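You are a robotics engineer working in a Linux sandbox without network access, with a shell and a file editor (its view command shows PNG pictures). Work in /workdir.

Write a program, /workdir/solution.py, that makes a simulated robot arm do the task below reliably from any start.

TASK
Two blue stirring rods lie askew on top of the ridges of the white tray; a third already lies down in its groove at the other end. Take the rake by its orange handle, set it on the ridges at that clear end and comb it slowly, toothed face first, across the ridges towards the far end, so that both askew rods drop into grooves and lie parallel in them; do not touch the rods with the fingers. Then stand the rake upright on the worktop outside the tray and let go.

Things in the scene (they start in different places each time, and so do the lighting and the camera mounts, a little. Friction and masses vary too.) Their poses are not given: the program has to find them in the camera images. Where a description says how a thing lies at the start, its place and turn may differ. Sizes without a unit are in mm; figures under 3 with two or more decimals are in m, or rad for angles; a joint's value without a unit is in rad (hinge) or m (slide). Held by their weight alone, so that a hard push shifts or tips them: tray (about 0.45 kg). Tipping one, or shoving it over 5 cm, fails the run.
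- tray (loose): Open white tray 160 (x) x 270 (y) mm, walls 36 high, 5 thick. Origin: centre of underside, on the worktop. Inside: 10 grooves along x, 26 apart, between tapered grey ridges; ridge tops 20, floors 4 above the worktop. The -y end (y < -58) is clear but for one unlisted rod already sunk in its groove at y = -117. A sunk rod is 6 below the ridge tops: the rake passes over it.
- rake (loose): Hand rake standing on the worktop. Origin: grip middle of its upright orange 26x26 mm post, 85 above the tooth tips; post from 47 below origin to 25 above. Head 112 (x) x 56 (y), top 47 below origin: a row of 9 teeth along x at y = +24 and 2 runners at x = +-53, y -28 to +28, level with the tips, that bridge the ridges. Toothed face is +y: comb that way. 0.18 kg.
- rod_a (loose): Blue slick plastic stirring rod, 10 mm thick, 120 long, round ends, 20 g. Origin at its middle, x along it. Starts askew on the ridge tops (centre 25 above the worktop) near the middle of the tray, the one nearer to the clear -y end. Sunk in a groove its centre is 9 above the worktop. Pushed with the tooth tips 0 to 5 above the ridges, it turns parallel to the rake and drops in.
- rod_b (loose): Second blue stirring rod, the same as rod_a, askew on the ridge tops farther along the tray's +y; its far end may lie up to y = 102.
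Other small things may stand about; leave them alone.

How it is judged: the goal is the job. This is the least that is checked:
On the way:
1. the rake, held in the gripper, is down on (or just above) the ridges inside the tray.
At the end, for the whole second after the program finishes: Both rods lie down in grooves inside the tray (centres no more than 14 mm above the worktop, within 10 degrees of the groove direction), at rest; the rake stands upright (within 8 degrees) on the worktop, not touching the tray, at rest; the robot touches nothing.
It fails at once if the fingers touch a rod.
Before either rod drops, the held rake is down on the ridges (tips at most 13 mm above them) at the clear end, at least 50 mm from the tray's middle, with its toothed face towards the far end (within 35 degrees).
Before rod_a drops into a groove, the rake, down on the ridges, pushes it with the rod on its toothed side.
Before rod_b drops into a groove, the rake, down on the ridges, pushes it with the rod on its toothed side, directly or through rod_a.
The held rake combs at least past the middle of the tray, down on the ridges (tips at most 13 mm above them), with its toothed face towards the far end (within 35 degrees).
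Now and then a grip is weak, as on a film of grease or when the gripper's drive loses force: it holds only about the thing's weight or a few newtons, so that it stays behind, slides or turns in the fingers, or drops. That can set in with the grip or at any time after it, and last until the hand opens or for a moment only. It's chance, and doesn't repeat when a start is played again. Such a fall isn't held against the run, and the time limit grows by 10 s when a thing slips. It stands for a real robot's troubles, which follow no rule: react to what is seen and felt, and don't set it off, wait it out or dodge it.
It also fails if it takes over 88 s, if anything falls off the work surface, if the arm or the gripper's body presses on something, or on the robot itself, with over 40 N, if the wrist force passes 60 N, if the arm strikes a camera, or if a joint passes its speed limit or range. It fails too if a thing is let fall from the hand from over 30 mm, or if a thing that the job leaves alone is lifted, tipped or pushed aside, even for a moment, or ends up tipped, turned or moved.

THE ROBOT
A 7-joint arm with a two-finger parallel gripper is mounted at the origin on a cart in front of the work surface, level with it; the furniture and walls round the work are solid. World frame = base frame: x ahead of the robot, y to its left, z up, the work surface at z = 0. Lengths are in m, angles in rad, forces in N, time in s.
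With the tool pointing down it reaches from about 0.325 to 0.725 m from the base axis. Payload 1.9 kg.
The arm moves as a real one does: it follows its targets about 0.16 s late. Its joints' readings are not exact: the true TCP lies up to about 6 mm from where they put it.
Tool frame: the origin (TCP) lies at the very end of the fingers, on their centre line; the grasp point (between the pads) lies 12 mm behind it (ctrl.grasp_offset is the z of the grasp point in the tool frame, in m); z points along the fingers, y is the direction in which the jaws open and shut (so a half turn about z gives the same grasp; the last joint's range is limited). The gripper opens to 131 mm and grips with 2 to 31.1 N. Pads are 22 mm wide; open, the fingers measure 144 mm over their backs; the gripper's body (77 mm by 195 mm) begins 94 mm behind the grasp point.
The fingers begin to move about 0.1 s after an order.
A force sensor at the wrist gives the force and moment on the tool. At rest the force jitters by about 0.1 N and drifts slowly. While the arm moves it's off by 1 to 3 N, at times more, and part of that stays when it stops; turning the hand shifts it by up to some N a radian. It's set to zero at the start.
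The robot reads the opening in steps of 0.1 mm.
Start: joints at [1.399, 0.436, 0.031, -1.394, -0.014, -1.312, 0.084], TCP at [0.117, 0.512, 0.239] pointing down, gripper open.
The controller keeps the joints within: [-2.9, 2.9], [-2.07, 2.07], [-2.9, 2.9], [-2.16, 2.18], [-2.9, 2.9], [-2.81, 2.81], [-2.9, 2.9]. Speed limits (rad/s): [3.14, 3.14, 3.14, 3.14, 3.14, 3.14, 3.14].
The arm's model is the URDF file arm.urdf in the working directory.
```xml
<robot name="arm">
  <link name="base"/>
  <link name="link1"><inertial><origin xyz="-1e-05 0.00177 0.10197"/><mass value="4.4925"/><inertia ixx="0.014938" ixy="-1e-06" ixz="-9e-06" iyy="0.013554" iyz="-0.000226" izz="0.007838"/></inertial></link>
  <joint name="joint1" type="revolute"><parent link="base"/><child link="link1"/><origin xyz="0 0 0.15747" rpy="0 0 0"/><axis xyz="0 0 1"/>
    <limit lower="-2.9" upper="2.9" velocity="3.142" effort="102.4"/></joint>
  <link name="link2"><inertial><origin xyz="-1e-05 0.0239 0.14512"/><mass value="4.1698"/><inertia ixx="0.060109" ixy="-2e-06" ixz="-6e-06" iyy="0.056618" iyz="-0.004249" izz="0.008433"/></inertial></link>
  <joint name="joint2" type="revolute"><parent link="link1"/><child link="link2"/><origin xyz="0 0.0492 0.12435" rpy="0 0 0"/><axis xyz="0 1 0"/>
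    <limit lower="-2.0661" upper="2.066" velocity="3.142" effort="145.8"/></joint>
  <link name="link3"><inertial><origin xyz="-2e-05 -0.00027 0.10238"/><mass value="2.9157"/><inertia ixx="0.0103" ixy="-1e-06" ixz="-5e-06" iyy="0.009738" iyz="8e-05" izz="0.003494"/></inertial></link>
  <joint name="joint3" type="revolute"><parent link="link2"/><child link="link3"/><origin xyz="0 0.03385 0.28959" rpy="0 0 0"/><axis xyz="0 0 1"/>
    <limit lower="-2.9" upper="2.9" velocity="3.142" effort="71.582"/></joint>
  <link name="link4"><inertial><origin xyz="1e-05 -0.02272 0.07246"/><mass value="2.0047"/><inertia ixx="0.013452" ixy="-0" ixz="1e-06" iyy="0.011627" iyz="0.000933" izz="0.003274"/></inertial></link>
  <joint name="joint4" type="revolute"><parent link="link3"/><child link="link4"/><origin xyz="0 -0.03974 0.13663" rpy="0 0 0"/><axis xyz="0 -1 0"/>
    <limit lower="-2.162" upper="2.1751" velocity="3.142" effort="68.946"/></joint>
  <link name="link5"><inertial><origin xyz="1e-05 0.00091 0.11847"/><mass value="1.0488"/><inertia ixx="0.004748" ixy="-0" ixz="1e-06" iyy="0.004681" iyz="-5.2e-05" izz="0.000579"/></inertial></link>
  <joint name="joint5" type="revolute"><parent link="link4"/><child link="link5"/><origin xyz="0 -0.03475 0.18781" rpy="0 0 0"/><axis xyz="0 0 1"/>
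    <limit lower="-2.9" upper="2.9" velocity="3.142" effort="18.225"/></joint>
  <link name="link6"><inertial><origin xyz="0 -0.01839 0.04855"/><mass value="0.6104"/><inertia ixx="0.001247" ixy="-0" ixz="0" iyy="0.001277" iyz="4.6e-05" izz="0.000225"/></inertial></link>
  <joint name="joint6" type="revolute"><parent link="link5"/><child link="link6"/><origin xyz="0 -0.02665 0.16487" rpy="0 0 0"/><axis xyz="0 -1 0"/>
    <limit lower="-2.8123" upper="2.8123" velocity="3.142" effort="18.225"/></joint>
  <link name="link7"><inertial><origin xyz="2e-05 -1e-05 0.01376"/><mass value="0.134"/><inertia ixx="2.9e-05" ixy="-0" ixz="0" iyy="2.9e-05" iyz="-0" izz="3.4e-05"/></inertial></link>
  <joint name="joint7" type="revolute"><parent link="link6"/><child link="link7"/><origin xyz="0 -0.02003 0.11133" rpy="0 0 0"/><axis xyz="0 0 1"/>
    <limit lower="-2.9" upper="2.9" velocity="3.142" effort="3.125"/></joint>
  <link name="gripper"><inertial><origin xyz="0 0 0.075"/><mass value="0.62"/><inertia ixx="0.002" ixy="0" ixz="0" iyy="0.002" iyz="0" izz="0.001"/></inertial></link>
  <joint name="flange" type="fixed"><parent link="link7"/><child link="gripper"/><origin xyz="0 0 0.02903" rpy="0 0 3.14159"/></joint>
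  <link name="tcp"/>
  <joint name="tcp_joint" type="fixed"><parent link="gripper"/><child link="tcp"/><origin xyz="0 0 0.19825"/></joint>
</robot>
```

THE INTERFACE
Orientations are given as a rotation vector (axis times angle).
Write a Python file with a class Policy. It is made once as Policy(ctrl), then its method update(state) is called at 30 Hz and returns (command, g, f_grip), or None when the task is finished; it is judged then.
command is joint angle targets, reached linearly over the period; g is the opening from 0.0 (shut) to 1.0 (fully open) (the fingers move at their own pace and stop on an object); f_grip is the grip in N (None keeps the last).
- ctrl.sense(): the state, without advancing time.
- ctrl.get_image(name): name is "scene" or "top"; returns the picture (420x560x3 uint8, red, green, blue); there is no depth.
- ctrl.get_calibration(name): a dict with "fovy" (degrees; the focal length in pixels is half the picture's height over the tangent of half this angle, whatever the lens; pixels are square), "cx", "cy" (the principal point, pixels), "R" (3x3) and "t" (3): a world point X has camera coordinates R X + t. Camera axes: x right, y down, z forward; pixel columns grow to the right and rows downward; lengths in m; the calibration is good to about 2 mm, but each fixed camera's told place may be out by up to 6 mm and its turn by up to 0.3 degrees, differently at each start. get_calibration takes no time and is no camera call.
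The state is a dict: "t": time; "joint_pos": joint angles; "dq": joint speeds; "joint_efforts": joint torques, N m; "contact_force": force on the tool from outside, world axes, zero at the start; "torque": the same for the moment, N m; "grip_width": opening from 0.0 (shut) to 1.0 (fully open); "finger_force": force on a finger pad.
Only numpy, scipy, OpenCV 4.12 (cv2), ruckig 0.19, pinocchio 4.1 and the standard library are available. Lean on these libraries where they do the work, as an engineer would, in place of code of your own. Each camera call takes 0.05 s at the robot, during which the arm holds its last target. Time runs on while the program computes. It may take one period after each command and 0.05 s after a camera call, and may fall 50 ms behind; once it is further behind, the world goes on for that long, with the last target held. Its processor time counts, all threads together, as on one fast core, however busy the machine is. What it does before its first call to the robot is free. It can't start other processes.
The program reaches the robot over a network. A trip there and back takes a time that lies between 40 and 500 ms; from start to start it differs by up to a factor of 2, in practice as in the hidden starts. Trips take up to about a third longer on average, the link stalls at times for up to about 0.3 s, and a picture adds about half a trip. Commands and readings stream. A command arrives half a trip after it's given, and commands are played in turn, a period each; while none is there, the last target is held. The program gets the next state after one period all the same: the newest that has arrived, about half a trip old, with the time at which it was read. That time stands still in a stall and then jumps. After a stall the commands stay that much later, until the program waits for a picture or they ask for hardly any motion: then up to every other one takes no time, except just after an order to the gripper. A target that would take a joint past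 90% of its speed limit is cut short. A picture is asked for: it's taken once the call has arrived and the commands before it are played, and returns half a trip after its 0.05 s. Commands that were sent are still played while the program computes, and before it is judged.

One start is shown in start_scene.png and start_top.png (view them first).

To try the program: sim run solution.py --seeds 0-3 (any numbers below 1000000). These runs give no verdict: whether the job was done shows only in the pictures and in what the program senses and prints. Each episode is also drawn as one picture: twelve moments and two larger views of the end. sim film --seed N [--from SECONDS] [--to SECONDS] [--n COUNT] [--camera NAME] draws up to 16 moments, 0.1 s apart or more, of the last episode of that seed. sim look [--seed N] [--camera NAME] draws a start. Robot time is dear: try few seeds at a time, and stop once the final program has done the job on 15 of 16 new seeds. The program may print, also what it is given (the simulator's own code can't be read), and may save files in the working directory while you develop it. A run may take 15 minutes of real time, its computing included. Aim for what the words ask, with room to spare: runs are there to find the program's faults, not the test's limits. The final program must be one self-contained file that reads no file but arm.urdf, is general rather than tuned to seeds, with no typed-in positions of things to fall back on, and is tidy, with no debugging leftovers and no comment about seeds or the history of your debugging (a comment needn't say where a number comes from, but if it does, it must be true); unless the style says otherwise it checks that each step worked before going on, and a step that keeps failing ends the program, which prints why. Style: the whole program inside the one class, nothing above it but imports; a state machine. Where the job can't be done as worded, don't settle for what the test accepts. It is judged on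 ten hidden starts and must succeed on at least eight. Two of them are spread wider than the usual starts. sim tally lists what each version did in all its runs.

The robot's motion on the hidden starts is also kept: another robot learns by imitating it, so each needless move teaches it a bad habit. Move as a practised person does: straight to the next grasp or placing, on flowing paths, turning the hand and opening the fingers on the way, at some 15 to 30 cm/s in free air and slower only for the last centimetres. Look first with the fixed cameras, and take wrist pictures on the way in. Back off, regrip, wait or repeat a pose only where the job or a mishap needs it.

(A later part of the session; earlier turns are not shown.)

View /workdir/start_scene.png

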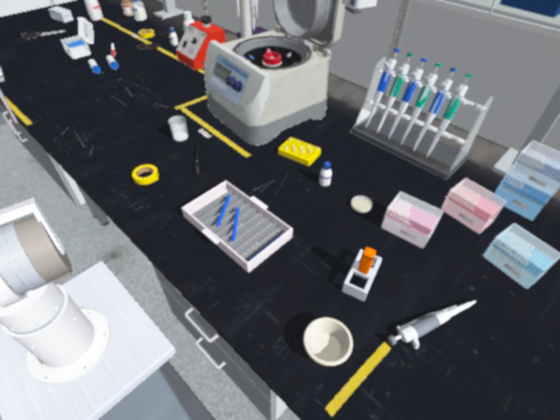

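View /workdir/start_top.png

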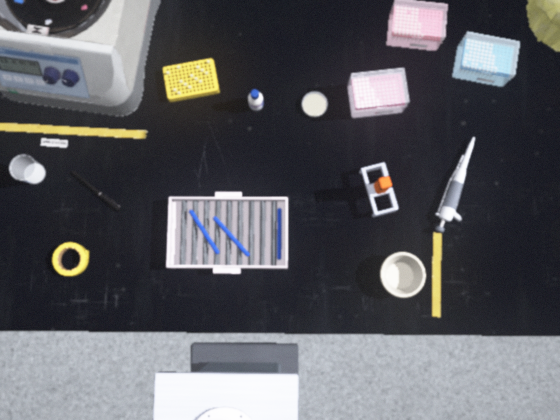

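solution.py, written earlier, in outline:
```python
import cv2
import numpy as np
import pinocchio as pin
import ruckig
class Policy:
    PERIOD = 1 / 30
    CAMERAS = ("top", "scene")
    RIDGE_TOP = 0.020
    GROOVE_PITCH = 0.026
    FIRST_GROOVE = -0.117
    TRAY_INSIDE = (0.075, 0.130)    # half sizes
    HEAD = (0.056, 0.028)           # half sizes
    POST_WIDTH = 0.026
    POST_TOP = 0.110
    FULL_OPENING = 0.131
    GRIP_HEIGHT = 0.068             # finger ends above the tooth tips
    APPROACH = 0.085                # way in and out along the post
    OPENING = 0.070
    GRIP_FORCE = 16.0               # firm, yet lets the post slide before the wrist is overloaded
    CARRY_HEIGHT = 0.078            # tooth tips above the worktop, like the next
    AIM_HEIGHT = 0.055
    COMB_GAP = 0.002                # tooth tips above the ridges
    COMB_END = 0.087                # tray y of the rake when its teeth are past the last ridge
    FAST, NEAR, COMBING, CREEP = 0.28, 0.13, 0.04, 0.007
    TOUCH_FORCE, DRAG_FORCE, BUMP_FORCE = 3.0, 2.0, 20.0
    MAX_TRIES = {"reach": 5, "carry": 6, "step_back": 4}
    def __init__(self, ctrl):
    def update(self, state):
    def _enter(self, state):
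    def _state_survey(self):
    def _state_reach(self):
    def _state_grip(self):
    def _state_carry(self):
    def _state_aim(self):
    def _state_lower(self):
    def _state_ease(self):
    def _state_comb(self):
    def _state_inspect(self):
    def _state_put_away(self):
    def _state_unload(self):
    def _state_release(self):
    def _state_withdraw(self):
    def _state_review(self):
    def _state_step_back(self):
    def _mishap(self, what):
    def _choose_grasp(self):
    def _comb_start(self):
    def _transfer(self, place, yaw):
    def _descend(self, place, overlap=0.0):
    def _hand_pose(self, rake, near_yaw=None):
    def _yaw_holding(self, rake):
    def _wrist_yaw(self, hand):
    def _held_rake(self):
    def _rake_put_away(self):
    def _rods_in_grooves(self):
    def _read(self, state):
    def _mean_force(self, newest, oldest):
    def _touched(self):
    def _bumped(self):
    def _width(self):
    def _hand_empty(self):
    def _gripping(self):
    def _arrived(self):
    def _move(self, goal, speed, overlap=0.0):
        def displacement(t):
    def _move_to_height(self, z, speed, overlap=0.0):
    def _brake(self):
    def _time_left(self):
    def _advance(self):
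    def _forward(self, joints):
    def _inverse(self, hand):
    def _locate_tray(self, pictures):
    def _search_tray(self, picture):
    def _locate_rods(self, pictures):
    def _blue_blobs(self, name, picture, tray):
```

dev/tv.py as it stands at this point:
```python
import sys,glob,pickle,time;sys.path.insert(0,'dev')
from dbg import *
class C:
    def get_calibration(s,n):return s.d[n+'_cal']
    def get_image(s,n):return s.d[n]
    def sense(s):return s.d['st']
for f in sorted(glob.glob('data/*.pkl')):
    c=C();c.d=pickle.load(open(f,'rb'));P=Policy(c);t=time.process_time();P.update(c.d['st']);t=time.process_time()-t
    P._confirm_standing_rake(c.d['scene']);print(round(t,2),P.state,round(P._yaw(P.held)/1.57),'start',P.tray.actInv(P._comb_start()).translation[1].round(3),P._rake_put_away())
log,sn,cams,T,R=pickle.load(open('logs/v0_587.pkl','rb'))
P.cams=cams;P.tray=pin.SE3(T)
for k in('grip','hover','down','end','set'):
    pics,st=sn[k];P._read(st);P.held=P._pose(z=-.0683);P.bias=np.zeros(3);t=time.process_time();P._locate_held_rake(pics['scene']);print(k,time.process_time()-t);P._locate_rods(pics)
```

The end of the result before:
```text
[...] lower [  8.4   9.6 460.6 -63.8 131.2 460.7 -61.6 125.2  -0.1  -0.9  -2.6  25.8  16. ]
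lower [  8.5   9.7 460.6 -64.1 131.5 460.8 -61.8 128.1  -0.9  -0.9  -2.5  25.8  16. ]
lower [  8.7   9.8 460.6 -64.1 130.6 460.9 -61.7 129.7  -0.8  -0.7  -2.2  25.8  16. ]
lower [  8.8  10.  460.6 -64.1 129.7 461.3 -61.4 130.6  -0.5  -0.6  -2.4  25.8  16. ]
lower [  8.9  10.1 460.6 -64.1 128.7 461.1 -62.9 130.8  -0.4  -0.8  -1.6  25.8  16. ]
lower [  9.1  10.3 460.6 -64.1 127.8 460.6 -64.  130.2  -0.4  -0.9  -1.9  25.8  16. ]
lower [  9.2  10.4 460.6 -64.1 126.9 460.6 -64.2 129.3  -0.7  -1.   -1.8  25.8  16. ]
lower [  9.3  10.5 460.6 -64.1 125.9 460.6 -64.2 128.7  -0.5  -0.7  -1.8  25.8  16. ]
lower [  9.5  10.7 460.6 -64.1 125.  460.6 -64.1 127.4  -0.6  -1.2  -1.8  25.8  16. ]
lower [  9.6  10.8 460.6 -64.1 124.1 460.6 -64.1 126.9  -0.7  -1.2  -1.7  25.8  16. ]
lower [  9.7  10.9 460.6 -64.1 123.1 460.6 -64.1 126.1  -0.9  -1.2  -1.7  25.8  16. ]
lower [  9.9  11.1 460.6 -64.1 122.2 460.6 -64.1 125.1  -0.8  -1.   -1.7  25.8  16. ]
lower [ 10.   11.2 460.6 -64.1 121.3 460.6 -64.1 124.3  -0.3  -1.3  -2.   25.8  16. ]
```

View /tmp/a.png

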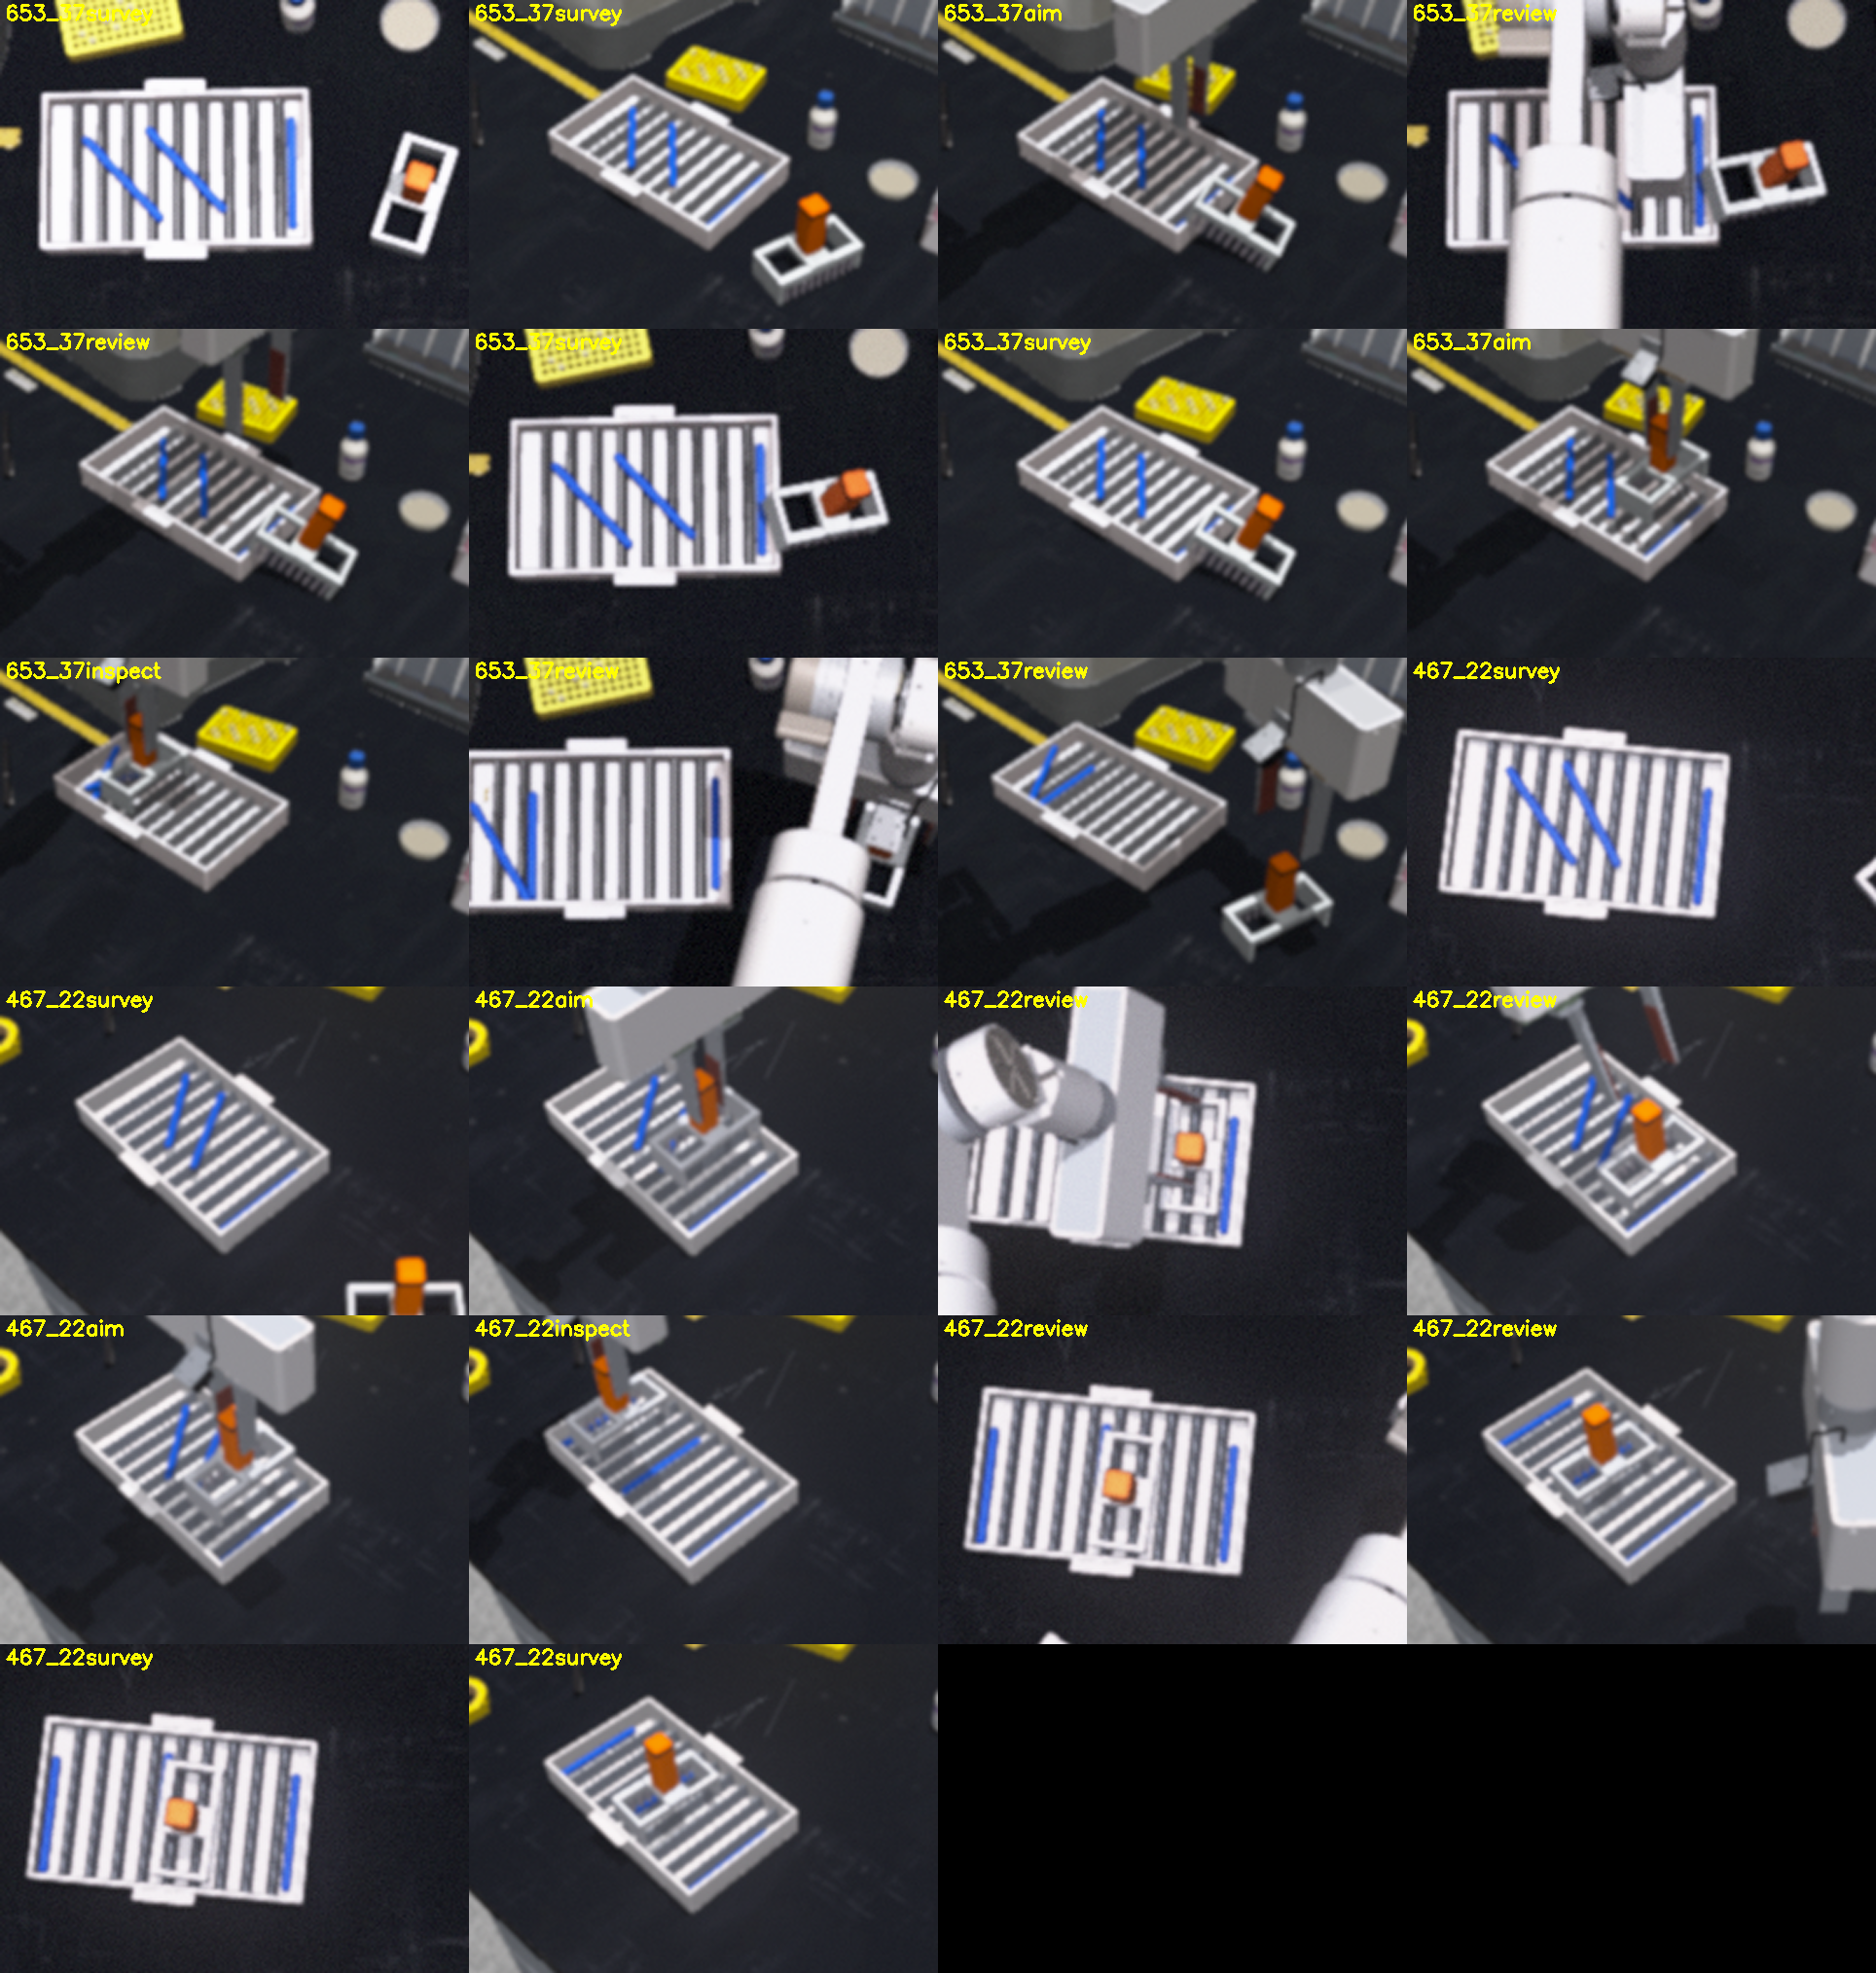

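```bash
cd /workdir; python3 - <<'E'
import pickle,numpy as np,cv2,glob,sys
sys.path.insert(0,'.')
from solution import Policy as P
np.set_printoptions(suppress=True,linewidth=220,precision=1)
for f in sorted(glob.glob('logs/[0-9]*.pkl')):
    log,sn=pickle.load(open(f,'rb'));T=sn[-1]['tray']
    c=np.array([r for s,r in log if s=='comb'])[-136:]
    if len(c)<100: continue
    p=(c[:,5:8]-T[:3,3]*1e3)@T[:3,:3];F=c[:,8:11]@T[:3,:3];n=len(c)//6*6
    print(f)
    if '653' in f:print('y ',p[:n,1].reshape(-1,6).mean(1).round());print('Fx',F[:n,0].reshape(-1,6).mean(1));print('Fz',F[:n,2].reshape(-1,6).mean(1))
    print('Fy',F[:n,1].reshape(-1,6).mean(1))
log,sn=pickle.load(open('logs/653_37.pkl','rb'));o=[]
for s,n in((sn[-2],'scene'),(sn[-1],'scene'),(sn[-1],'top')):
    u=P._project(s['cams'][n],s['tray'][:3,3]+[0,.12,.02]).round()
    o.append(cv2.resize(cv2.getRectSubPix(s['pics'][n],(81,81),tuple(u))[:,:,::-1],None,fx=8,fy=8,interpolation=cv2.INTER_CUBIC))
cv2.imwrite('/tmp/a.png',np.hstack(o))
E
sim film --seed 5 --from 26.6 --to 32 --n 16 --camera scene; python3 -c "import mujoco"
```

View /tmp/a.png

```text
logs/467_22.pkl
Fy [-0.6 -0.7 -0.5 -0.4 -0.2 -1.  -0.9 -0.8 -0.7 -0.5 -0.7 -0.4 -0.4 -0.8 -0.9 -0.4 -0.4 -0.4 -1.  -0.7 -0.8 -0.7]
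logs/494_84.pkl
Fy [-0.3 -0.5 -0.9 -0.7 -0.8 -0.7 -0.4 -0.6 -0.4 -0.8 -0.9 -0.4 -0.7 -0.6 -0.4 -0.8 -0.6 -1.  -0.8 -0.4 -0.7 -0.8]
logs/495_36.pkl
Fy [0.6 0.7 0.6 0.5 0.3 0.9 0.7 0.7 0.9 0.9 0.3 0.6 0.7 0.6 0.7 0.6 0.9 1.  0.8 0.7 0.8 1. ]
logs/540_36.pkl
Fy [1.3 1.1 1.3 1.2 0.6 1.  1.  0.9 1.  0.8 1.  1.1 0.9 1.2 1.4 1.2 1.  1.2 0.7 1.  1.  1. ]
logs/554_15.pkl
Fy [-0.4 -0.3 -0.6 -0.5 -0.3 -0.6 -0.3 -0.4 -0.3 -0.5 -0.5 -0.8 -0.1 -0.4 -0.1 -0.4 -0.6 -0.7 -0.5 -0.3 -0.5 -0.1]
logs/607_53.pkl
Fy [-0.4 -0.3 -0.5 -0.4 -0.4 -0.5 -0.5 -0.6 -0.5 -0.4 -0.4 -0.7 -0.7 -0.6 -1.  -0.3 -0.4 -0.5 -0.5 -0.5 -0.7 -0.4]
logs/648_96.pkl
Fy [ 0.2  0.  -0.2 -0.2  0.1 -0.1  0.2  0.  -0.1  0.3  0.2 -0.1 -0.1  0.  -0.   0.   0.5  0.  -0.2 -0.3 -0.1 -0. ]
logs/653_37.pkl
y  [-92. -91. -83. -75. -67. -59. -51. -43. -35. -27. -19. -11.  -3.   5.  13.  21.  29.  35.  43.  52.  61.  69.]
Fx [0.5 0.4 0.7 0.6 0.5 0.8 0.5 0.6 0.6 0.5 0.4 0.7 0.8 0.1 0.  0.5 0.5 0.2 0.7 0.  0.7 0.7]
Fz [-1.5 -1.5 -1.8 -1.7 -1.7 -1.6 -1.4 -1.7 -1.3 -1.7 -1.1 -1.5 -1.5 -1.7 -1.6 -2.  -1.6 -1.  -1.  -1.  -0.8 -0.8]
Fy [-0.3 -0.4 -0.2 -0.2 -0.4 -0.5 -0.2 -0.2 -0.5 -0.4 -0.3 -0.2 -0.6 -0.5 -0.5 -0.6 -0.5 -1.7 -2.  -2.1 -1.9 -1.9]
picture: /workdir/pics/part_2_5.png
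```

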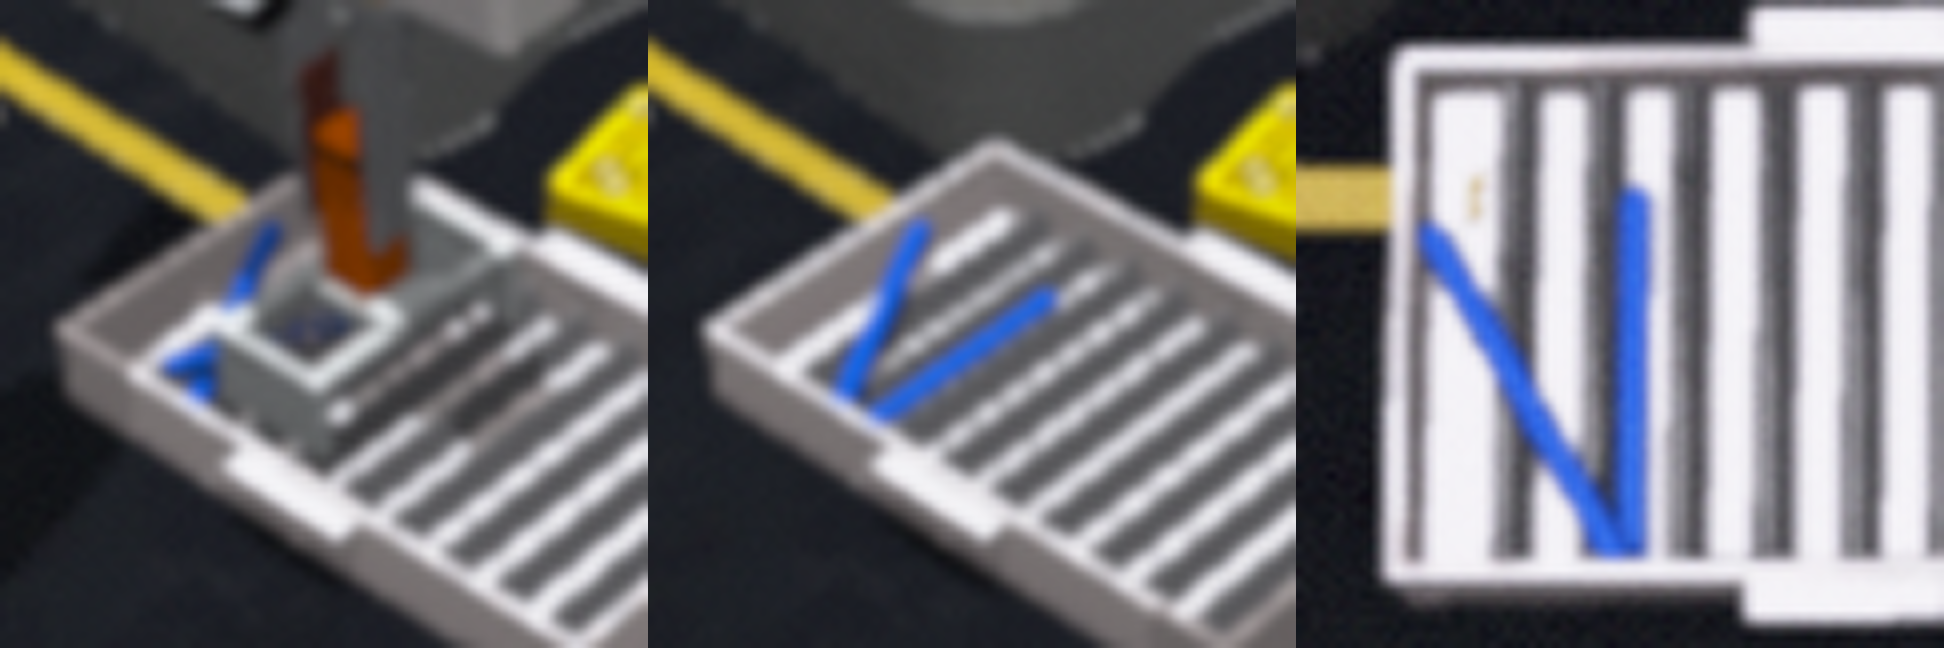

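```bash
cd /workdir; python3 -c "import mujoco; print(mujoco.__version__)"; echo rc $?
```

View /workdir/pics/part_2_5.png

```text
3.10.0
rc 0
```

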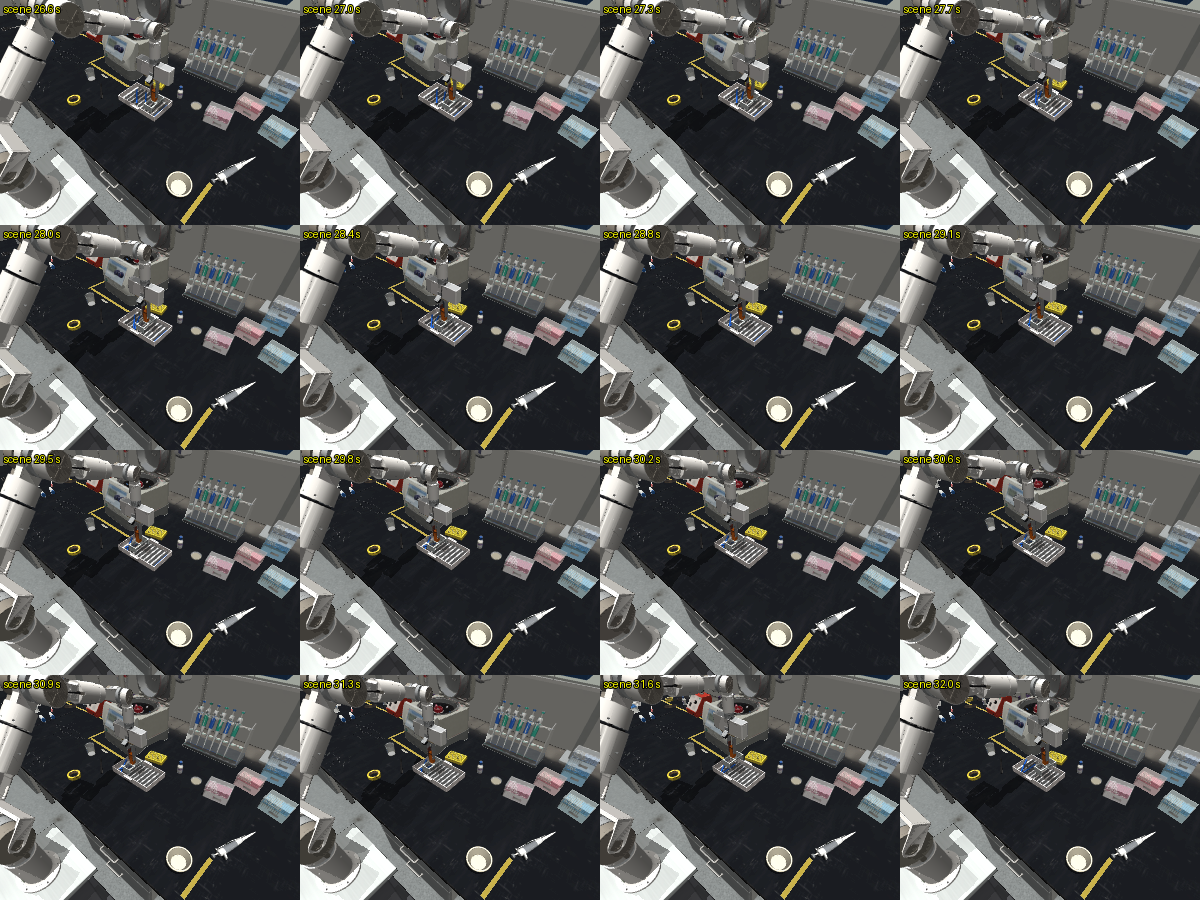

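```bash
cd /workdir; cat > /tmp/r.py <<'E'
import sys,glob,pickle;sys.path.insert(0,'.')
from solution import *
class C:
    def get_calibration(s,n):return s.d[n+'_cal']
    def get_image(s,n):return s.d[n]
    def sense(s):return s.d['st']
out=[]
for f in sorted(glob.glob('data/*.pkl')):
    c=C();c.d=pickle.load(open(f,'rb'));P=Policy(c);P.update(c.d['st']);P._locate_rods({'top':c.d['top']});r=[]
    for g,p in P.rods:
        if g is None:
            a=np.linalg.eigh(np.cov(p.T))[1][:,1];r.append([p[:,1].mean()*1e3-1,p[:,0].mean()*1e3-2,np.degrees(np.arctan(a[1]/a[0]))])
    print(np.round(sorted(r)).ravel());out.append(np.ravel(sorted(r)))
np.save('dev/rods.npy',out)
E
python3 /tmp/r.py
cat > dev/phys.py <<'E'
import mujoco,numpy as np,sys
from multiprocessing import Pool
from collections import Counter
RODS=np.load('/workdir/dev/rods.npy')
def build(rng,roll,mu):
    r=RODS[rng.integers(len(RODS))]+rng.normal(0,[1.5,2,1.5,1.5,2,1.5])
    box=lambda x0,x1,y0,y1,z0,z1:'<geom type="box" pos="%g %g %g" size="%g %g %g"/>'%tuple(np.array([x0+x1,y0+y1,z0+z1,x1-x0,y1-y0,z1-z0])/2e3)
    v=' '.join('%g %g %g'%(x,s*w,z) for x in(-.075,.075) for s in(-1,1) for w,z in((.005,.004),(.0015,.02)))
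    rod=lambda y,x,a,z:f'<body pos="{x/1e3} {y/1e3} {z}" euler="0 0 {a}"><freejoint/><geom type="capsule" fromto="-.055 0 0 .055 0 0" size=".005" mass=".02" priority="1" condim="6" friction="{mu} .0005 {roll}"/></body>'
    xml=f'''<mujoco><option timestep=".002" cone="elliptic" impratio="5" integrator="implicitfast"/><default><geom friction=".35" solref=".006 1"/></default><asset><mesh name="r" vertex="{v}"/></asset><worldbody>
<body><joint type="slide" axis="0 1 0" frictionloss="1.7" solimpfriction=".999 .999 .001"/><inertial pos="0 0 0" mass=".45" diaginertia=".01 .01 .01"/>{box(-80,80,-135,135,-5,4)+box(-80,-75,-135,135,0,36)+box(75,80,-135,135,0,36)+box(-80,80,130,135,0,36)+box(-80,80,-135,-130,0,36)}{''.join(f'<geom type="mesh" mesh="r" pos="0 {y/1e3} 0"/>' for y in range(-104,105,26))}</body>
<body gravcomp="1"><joint name="x" type="slide" axis="1 0 0"/><joint name="y" type="slide" axis="0 1 0"/><joint name="z" type="slide" axis="0 0 1"/><joint name="w" axis="0 0 1" armature=".05"/><inertial pos="0 0 0" mass="3" diaginertia=".01 .01 .01"/>
{''.join(box(x-2.5,x+2.5,21.5,26.5,0,26) for x in range(-44,45,11))+box(-56,56,18,28,26,38)+box(50,56,-28,28,0,38)+box(-56,-50,-28,28,0,38)}</body>
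{rod(*r[:3],.025)+rod(*r[3:],.025)}</worldbody><actuator>{''.join(f'<position joint="{j}" kp="5000" kv="250"/>' for j in 'xyz')}<position joint="w" kp="200" kv="6"/></actuator></mujoco>'''
    m=mujoco.MjModel.from_xml_string(xml);return m,mujoco.MjData(m)
def go(m,d,goal,v,guard=True):
    a=d.ctrl.copy();goal=np.array(goal);n=max(1,int(np.linalg.norm((goal-a)*[1,1,1,.06])/v/.01));t0=d.qpos[0];late=None
    for i in range(n):
        d.ctrl[:]=a+(goal-a)*(i+1)/n;mujoco.mj_step(m,d,5)
        if guard and late is None and d.qpos[0]-t0>.002: late=i+60
        if late==i:return False
    return True
def sunk(d): return [bool(d.xpos[b][2]<.014 and abs(d.xmat[b][3])<.17) for b in(3,4)]
def trial(a):
    seed,roll,mu,v,gap,x,yaw=a;rng=np.random.default_rng(seed);m,d=build(rng,roll,mu)
    x+=rng.normal(0,.0025);z=.02+gap+rng.uniform(-.0007,.0007)
    d.ctrl[:]=d.qpos[1:5]=[x,-.085,z,yaw];mujoco.mj_step(m,d,100)
    free=go(m,d,[x,.087,z,yaw],v)
    go(m,d,d.ctrl+[0,0,.06,0],.15,False);mujoco.mj_step(m,d,300)
    return free,all(sunk(d)),round((d.xpos[3][1]-d.qpos[0]+.117)/.026),round((d.xpos[4][1]-d.qpos[0]+.117)/.026)
def rep(p,*a,n=48):
    R=p.map(trial,[(s,*a) for s in range(n)]);print(a,'jam',sum(not r[0] for r in R),'unsunk',sum(not r[1] for r in R),'of',n,'a',sorted(Counter(r[2] for r in R).items()),'b',sorted(Counter(r[3] for r in R).items()),flush=True)
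if __name__=='__main__':
    with Pool(4) as p:
        for roll in(1e-6,2e-5,1e-4):
            for mu in(.15,.3,.5): rep(p,roll,mu,.04,.002,0,0)
E
time python3 dev/phys.py
```

```text
[-2.  2. 30. 53. -6. 31.]
[-6. -6. 31. 46.  5. 36.]
[-1.  5. 39. 56.  0. 29.]
[-6. -2. 34. 45.  2. 36.]
[-7.  2. 31. 51.  6. 35.]
[-6.  8. 30. 49. -3. 40.]
[-9.  2. 42. 55. -5. 42.]
[-4.  8. 33. 46.  2. 40.]
[-10.   1.  41.  56.  -2.  33.]
[-1. -8. 31. 52.  8. 36.]
[-6. -3. 33. 48. -2. 36.]
[-2.  4. 41. 50. -9. 30.]
(1e-06, 0.15, 0.04, 0.002, 0, 0) jam 0 unsunk 0 of 48 a [(5, 1), (6, 5), (7, 1), (8, 41)] b [(8, 7), (9, 41)]
(1e-06, 0.3, 0.04, 0.002, 0, 0) jam 1 unsunk 1 of 48 a [(5, 1), (6, 3), (7, 3), (8, 41)] b [(8, 11), (9, 37)]
(1e-06, 0.5, 0.04, 0.002, 0, 0) jam 28 unsunk 30 of 48 a [(6, 2), (7, 16), (8, 27), (9, 3)] b [(8, 22), (9, 26)]
(2e-05, 0.15, 0.04, 0.002, 0, 0) jam 0 unsunk 0 of 48 a [(5, 2), (6, 6), (7, 3), (8, 37)] b [(8, 5), (9, 43)]
(2e-05, 0.3, 0.04, 0.002, 0, 0) jam 2 unsunk 1 of 48 a [(5, 1), (6, 4), (7, 3), (8, 40)] b [(8, 12), (9, 36)]
(2e-05, 0.5, 0.04, 0.002, 0, 0) jam 25 unsunk 27 of 48 a [(6, 5), (7, 13), (8, 28), (9, 2)] b [(6, 1), (8, 18), (9, 29)]
(0.0001, 0.15, 0.04, 0.002, 0, 0) jam 0 unsunk 0 of 48 a [(5, 19), (6, 9), (7, 4), (8, 16)] b [(6, 1), (7, 4), (8, 15), (9, 28)]
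(0.0001, 0.3, 0.04, 0.002, 0, 0) jam 3 unsunk 3 of 48 a [(5, 7), (6, 13), (7, 6), (8, 22)] b [(8, 11), (9, 37)]
(0.0001, 0.5, 0.04, 0.002, 0, 0) jam 19 unsunk 19 of 48 a [(5, 8), (6, 10), (7, 11), (8, 17), (9, 2)] b [(8, 16), (9, 32)]

real	0m20.164s
user	1m15.905s
sys	0m0.101s
```

```bash
cd /workdir; python3 - <<'E'
s=open('dev/phys.py').read()
s=s.replace("def build(rng,roll,mu):","def build(rng,roll,mu):\n    roll,plate,top=roll")
s=s.replace("(.0015,.02)","(top,.02)").replace("''.join(box(x-2.5,x+2.5,21.5,26.5,0,26) for x in range(-44,45,11))","(box(-50,50,21,plate,0,26) if plate else ''.join(f'<geom type=\"capsule\" size=\".0025\" fromto=\"{x/1e3} .024 .0025 {x/1e3} .024 .03\"/>' for x in range(-44,45,11)))")
s=s[:s.index("if __name__")]+'''if __name__=='__main__':
    with Pool(4) as p:
      for plate in(0,27,28):
        for roll in(1e-6,1e-4,3e-4):
            for mu in(.12,.25): rep(p,(roll,plate,.001),mu,.04,.002,0,0,n=32)
'''
open('dev/phys.py','w').write(s)
E
time python3 dev/phys.py
```

```text
((1e-06, 0, 0.001), 0.12, 0.04, 0.002, 0, 0) jam 0 unsunk 0 of 32 a [(4, 2), (5, 5), (6, 4), (7, 1), (8, 20)] b [(8, 3), (9, 29)]
((1e-06, 0, 0.001), 0.25, 0.04, 0.002, 0, 0) jam 2 unsunk 0 of 32 a [(4, 1), (5, 2), (6, 2), (7, 5), (8, 22)] b [(8, 5), (9, 27)]
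((0.0001, 0, 0.001), 0.12, 0.04, 0.002, 0, 0) jam 0 unsunk 0 of 32 a [(4, 7), (5, 11), (6, 11), (7, 1), (8, 2)] b [(6, 1), (7, 8), (8, 18), (9, 5)]
((0.0001, 0, 0.001), 0.25, 0.04, 0.002, 0, 0) jam 3 unsunk 3 of 32 a [(5, 13), (6, 7), (7, 10), (8, 2)] b [(7, 2), (8, 6), (9, 24)]
((0.0003, 0, 0.001), 0.12, 0.04, 0.002, 0, 0) jam 0 unsunk 0 of 32 a [(4, 15), (5, 17)] b [(6, 3), (7, 29)]
((0.0003, 0, 0.001), 0.25, 0.04, 0.002, 0, 0) jam 1 unsunk 0 of 32 a [(4, 14), (5, 18)] b [(6, 1), (7, 27), (8, 4)]
((1e-06, 27, 0.001), 0.12, 0.04, 0.002, 0, 0) jam 0 unsunk 0 of 32 a [(4, 2), (5, 4), (6, 5), (7, 1), (8, 20)] b [(8, 2), (9, 30)]
((1e-06, 27, 0.001), 0.25, 0.04, 0.002, 0, 0) jam 2 unsunk 0 of 32 a [(4, 1), (5, 2), (6, 1), (7, 5), (8, 23)] b [(8, 7), (9, 25)]
((0.0001, 27, 0.001), 0.12, 0.04, 0.002, 0, 0) jam 0 unsunk 0 of 32 a [(4, 7), (5, 11), (6, 5), (7, 4), (8, 5)] b [(6, 1), (7, 6), (8, 11), (9, 14)]
((0.0001, 27, 0.001), 0.25, 0.04, 0.002, 0, 0) jam 2 unsunk 2 of 32 a [(5, 12), (6, 7), (7, 3), (8, 10)] b [(7, 2), (8, 6), (9, 24)]
((0.0003, 27, 0.001), 0.12, 0.04, 0.002, 0, 0) jam 0 unsunk 0 of 32 a [(4, 17), (5, 15)] b [(6, 3), (7, 29)]
((0.0003, 27, 0.001), 0.25, 0.04, 0.002, 0, 0) jam 1 unsunk 0 of 32 a [(4, 15), (5, 17)] b [(6, 3), (7, 27), (8, 2)]
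((1e-06, 28, 0.001), 0.12, 0.04, 0.002, 0, 0) jam 0 unsunk 0 of 32 a [(4, 1), (5, 4), (6, 6), (8, 21)] b [(8, 3), (9, 29)]
((1e-06, 28, 0.001), 0.25, 0.04, 0.002, 0, 0) jam 1 unsunk 1 of 32 a [(5, 2), (6, 3), (7, 4), (8, 23)] b [(8, 8), (9, 24)]
((0.0001, 28, 0.001), 0.12, 0.04, 0.002, 0, 0) jam 0 unsunk 0 of 32 a [(4, 7), (5, 11), (6, 5), (7, 3), (8, 6)] b [(6, 1), (7, 6), (8, 8), (9, 17)]
((0.0001, 28, 0.001), 0.25, 0.04, 0.002, 0, 0) jam 2 unsunk 1 of 32 a [(5, 12), (6, 5), (7, 6), (8, 9)] b [(6, 1), (7, 2), (8, 5), (9, 24)]
((0.0003, 28, 0.001), 0.12, 0.04, 0.002, 0, 0) jam 0 unsunk 0 of 32 a [(4, 17), (5, 15)] b [(6, 3), (7, 29)]
((0.0003, 28, 0.001), 0.25, 0.04, 0.002, 0, 0) jam 0 unsunk 0 of 32 a [(4, 16), (5, 15), (6, 1)] b [(6, 3), (7, 26), (8, 3)]

real	0m19.900s
user	1m13.848s
sys	0m0.197s
```

```bash
cd /workdir; cat > dev/sweep.py <<'E'
from phys import *
def t(a):
    s=a[0];r=np.random.default_rng(s+999)
    return trial((s,(np.exp(r.uniform(np.log(3e-5),np.log(2e-4))),r.choice([0,27,28]),r.uniform(.0008,.002)),r.uniform(.18,.42),*a[1:]))
if __name__=='__main__':
  with Pool(4) as p:
    for a in eval(sys.argv[1]):
        R=p.map(t,[(s,*a) for s in range(120)]);print(a,'jam',sum(not r[0] for r in R),'unsunk',sum(not r[1] for r in R),'mean a,b',np.mean([r[2:] for r in R],0).round(1),flush=True)
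E
time python3 dev/sweep.py "[(v,.002,0,0) for v in(.015,.025,.04,.06)]+[(.03,g,0,0) for g in(.001,.002,.0035,.0045)]+[(.03,.002,x,0) for x in(-.012,-.008,.006,.012)]+[(.03,.002,0,w) for w in(-.2,-.1,.1,.2)]"
```

```text
(0.015, 0.002, 0, 0) jam 6 unsunk 7 mean a,b [6.8 8.6]
(0.025, 0.002, 0, 0) jam 9 unsunk 10 mean a,b [6.9 8.6]
(0.04, 0.002, 0, 0) jam 11 unsunk 11 mean a,b [6.8 8.6]
(0.06, 0.002, 0, 0) jam 11 unsunk 9 mean a,b [6.5 8.7]
(0.03, 0.001, 0, 0) jam 8 unsunk 9 mean a,b [6.9 8.7]
(0.03, 0.002, 0, 0) jam 8 unsunk 7 mean a,b [6.9 8.7]
(0.03, 0.0035, 0, 0) jam 9 unsunk 10 mean a,b [6.8 8.7]
(0.03, 0.0045, 0, 0) jam 8 unsunk 10 mean a,b [6.6 8.7]
(0.03, 0.002, -0.012, 0) jam 12 unsunk 13 mean a,b [6.  8.2]
(0.03, 0.002, -0.008, 0) jam 8 unsunk 9 mean a,b [6.  8.4]
(0.03, 0.002, 0.006, 0) jam 30 unsunk 27 mean a,b [7.2 8.7]
(0.03, 0.002, 0.012, 0) jam 70 unsunk 66 mean a,b [7.  8.3]
(0.03, 0.002, 0, -0.2) jam 33 unsunk 26 mean a,b [7.  8.6]
(0.03, 0.002, 0, -0.1) jam 14 unsunk 13 mean a,b [7.  8.7]
(0.03, 0.002, 0, 0.1) jam 33 unsunk 21 mean a,b [6.7 8.4]
(0.03, 0.002, 0, 0.2) jam 47 unsunk 32 mean a,b [6.6 8.3]

real	1m52.504s
user	6m55.852s
sys	0m0.363s
```

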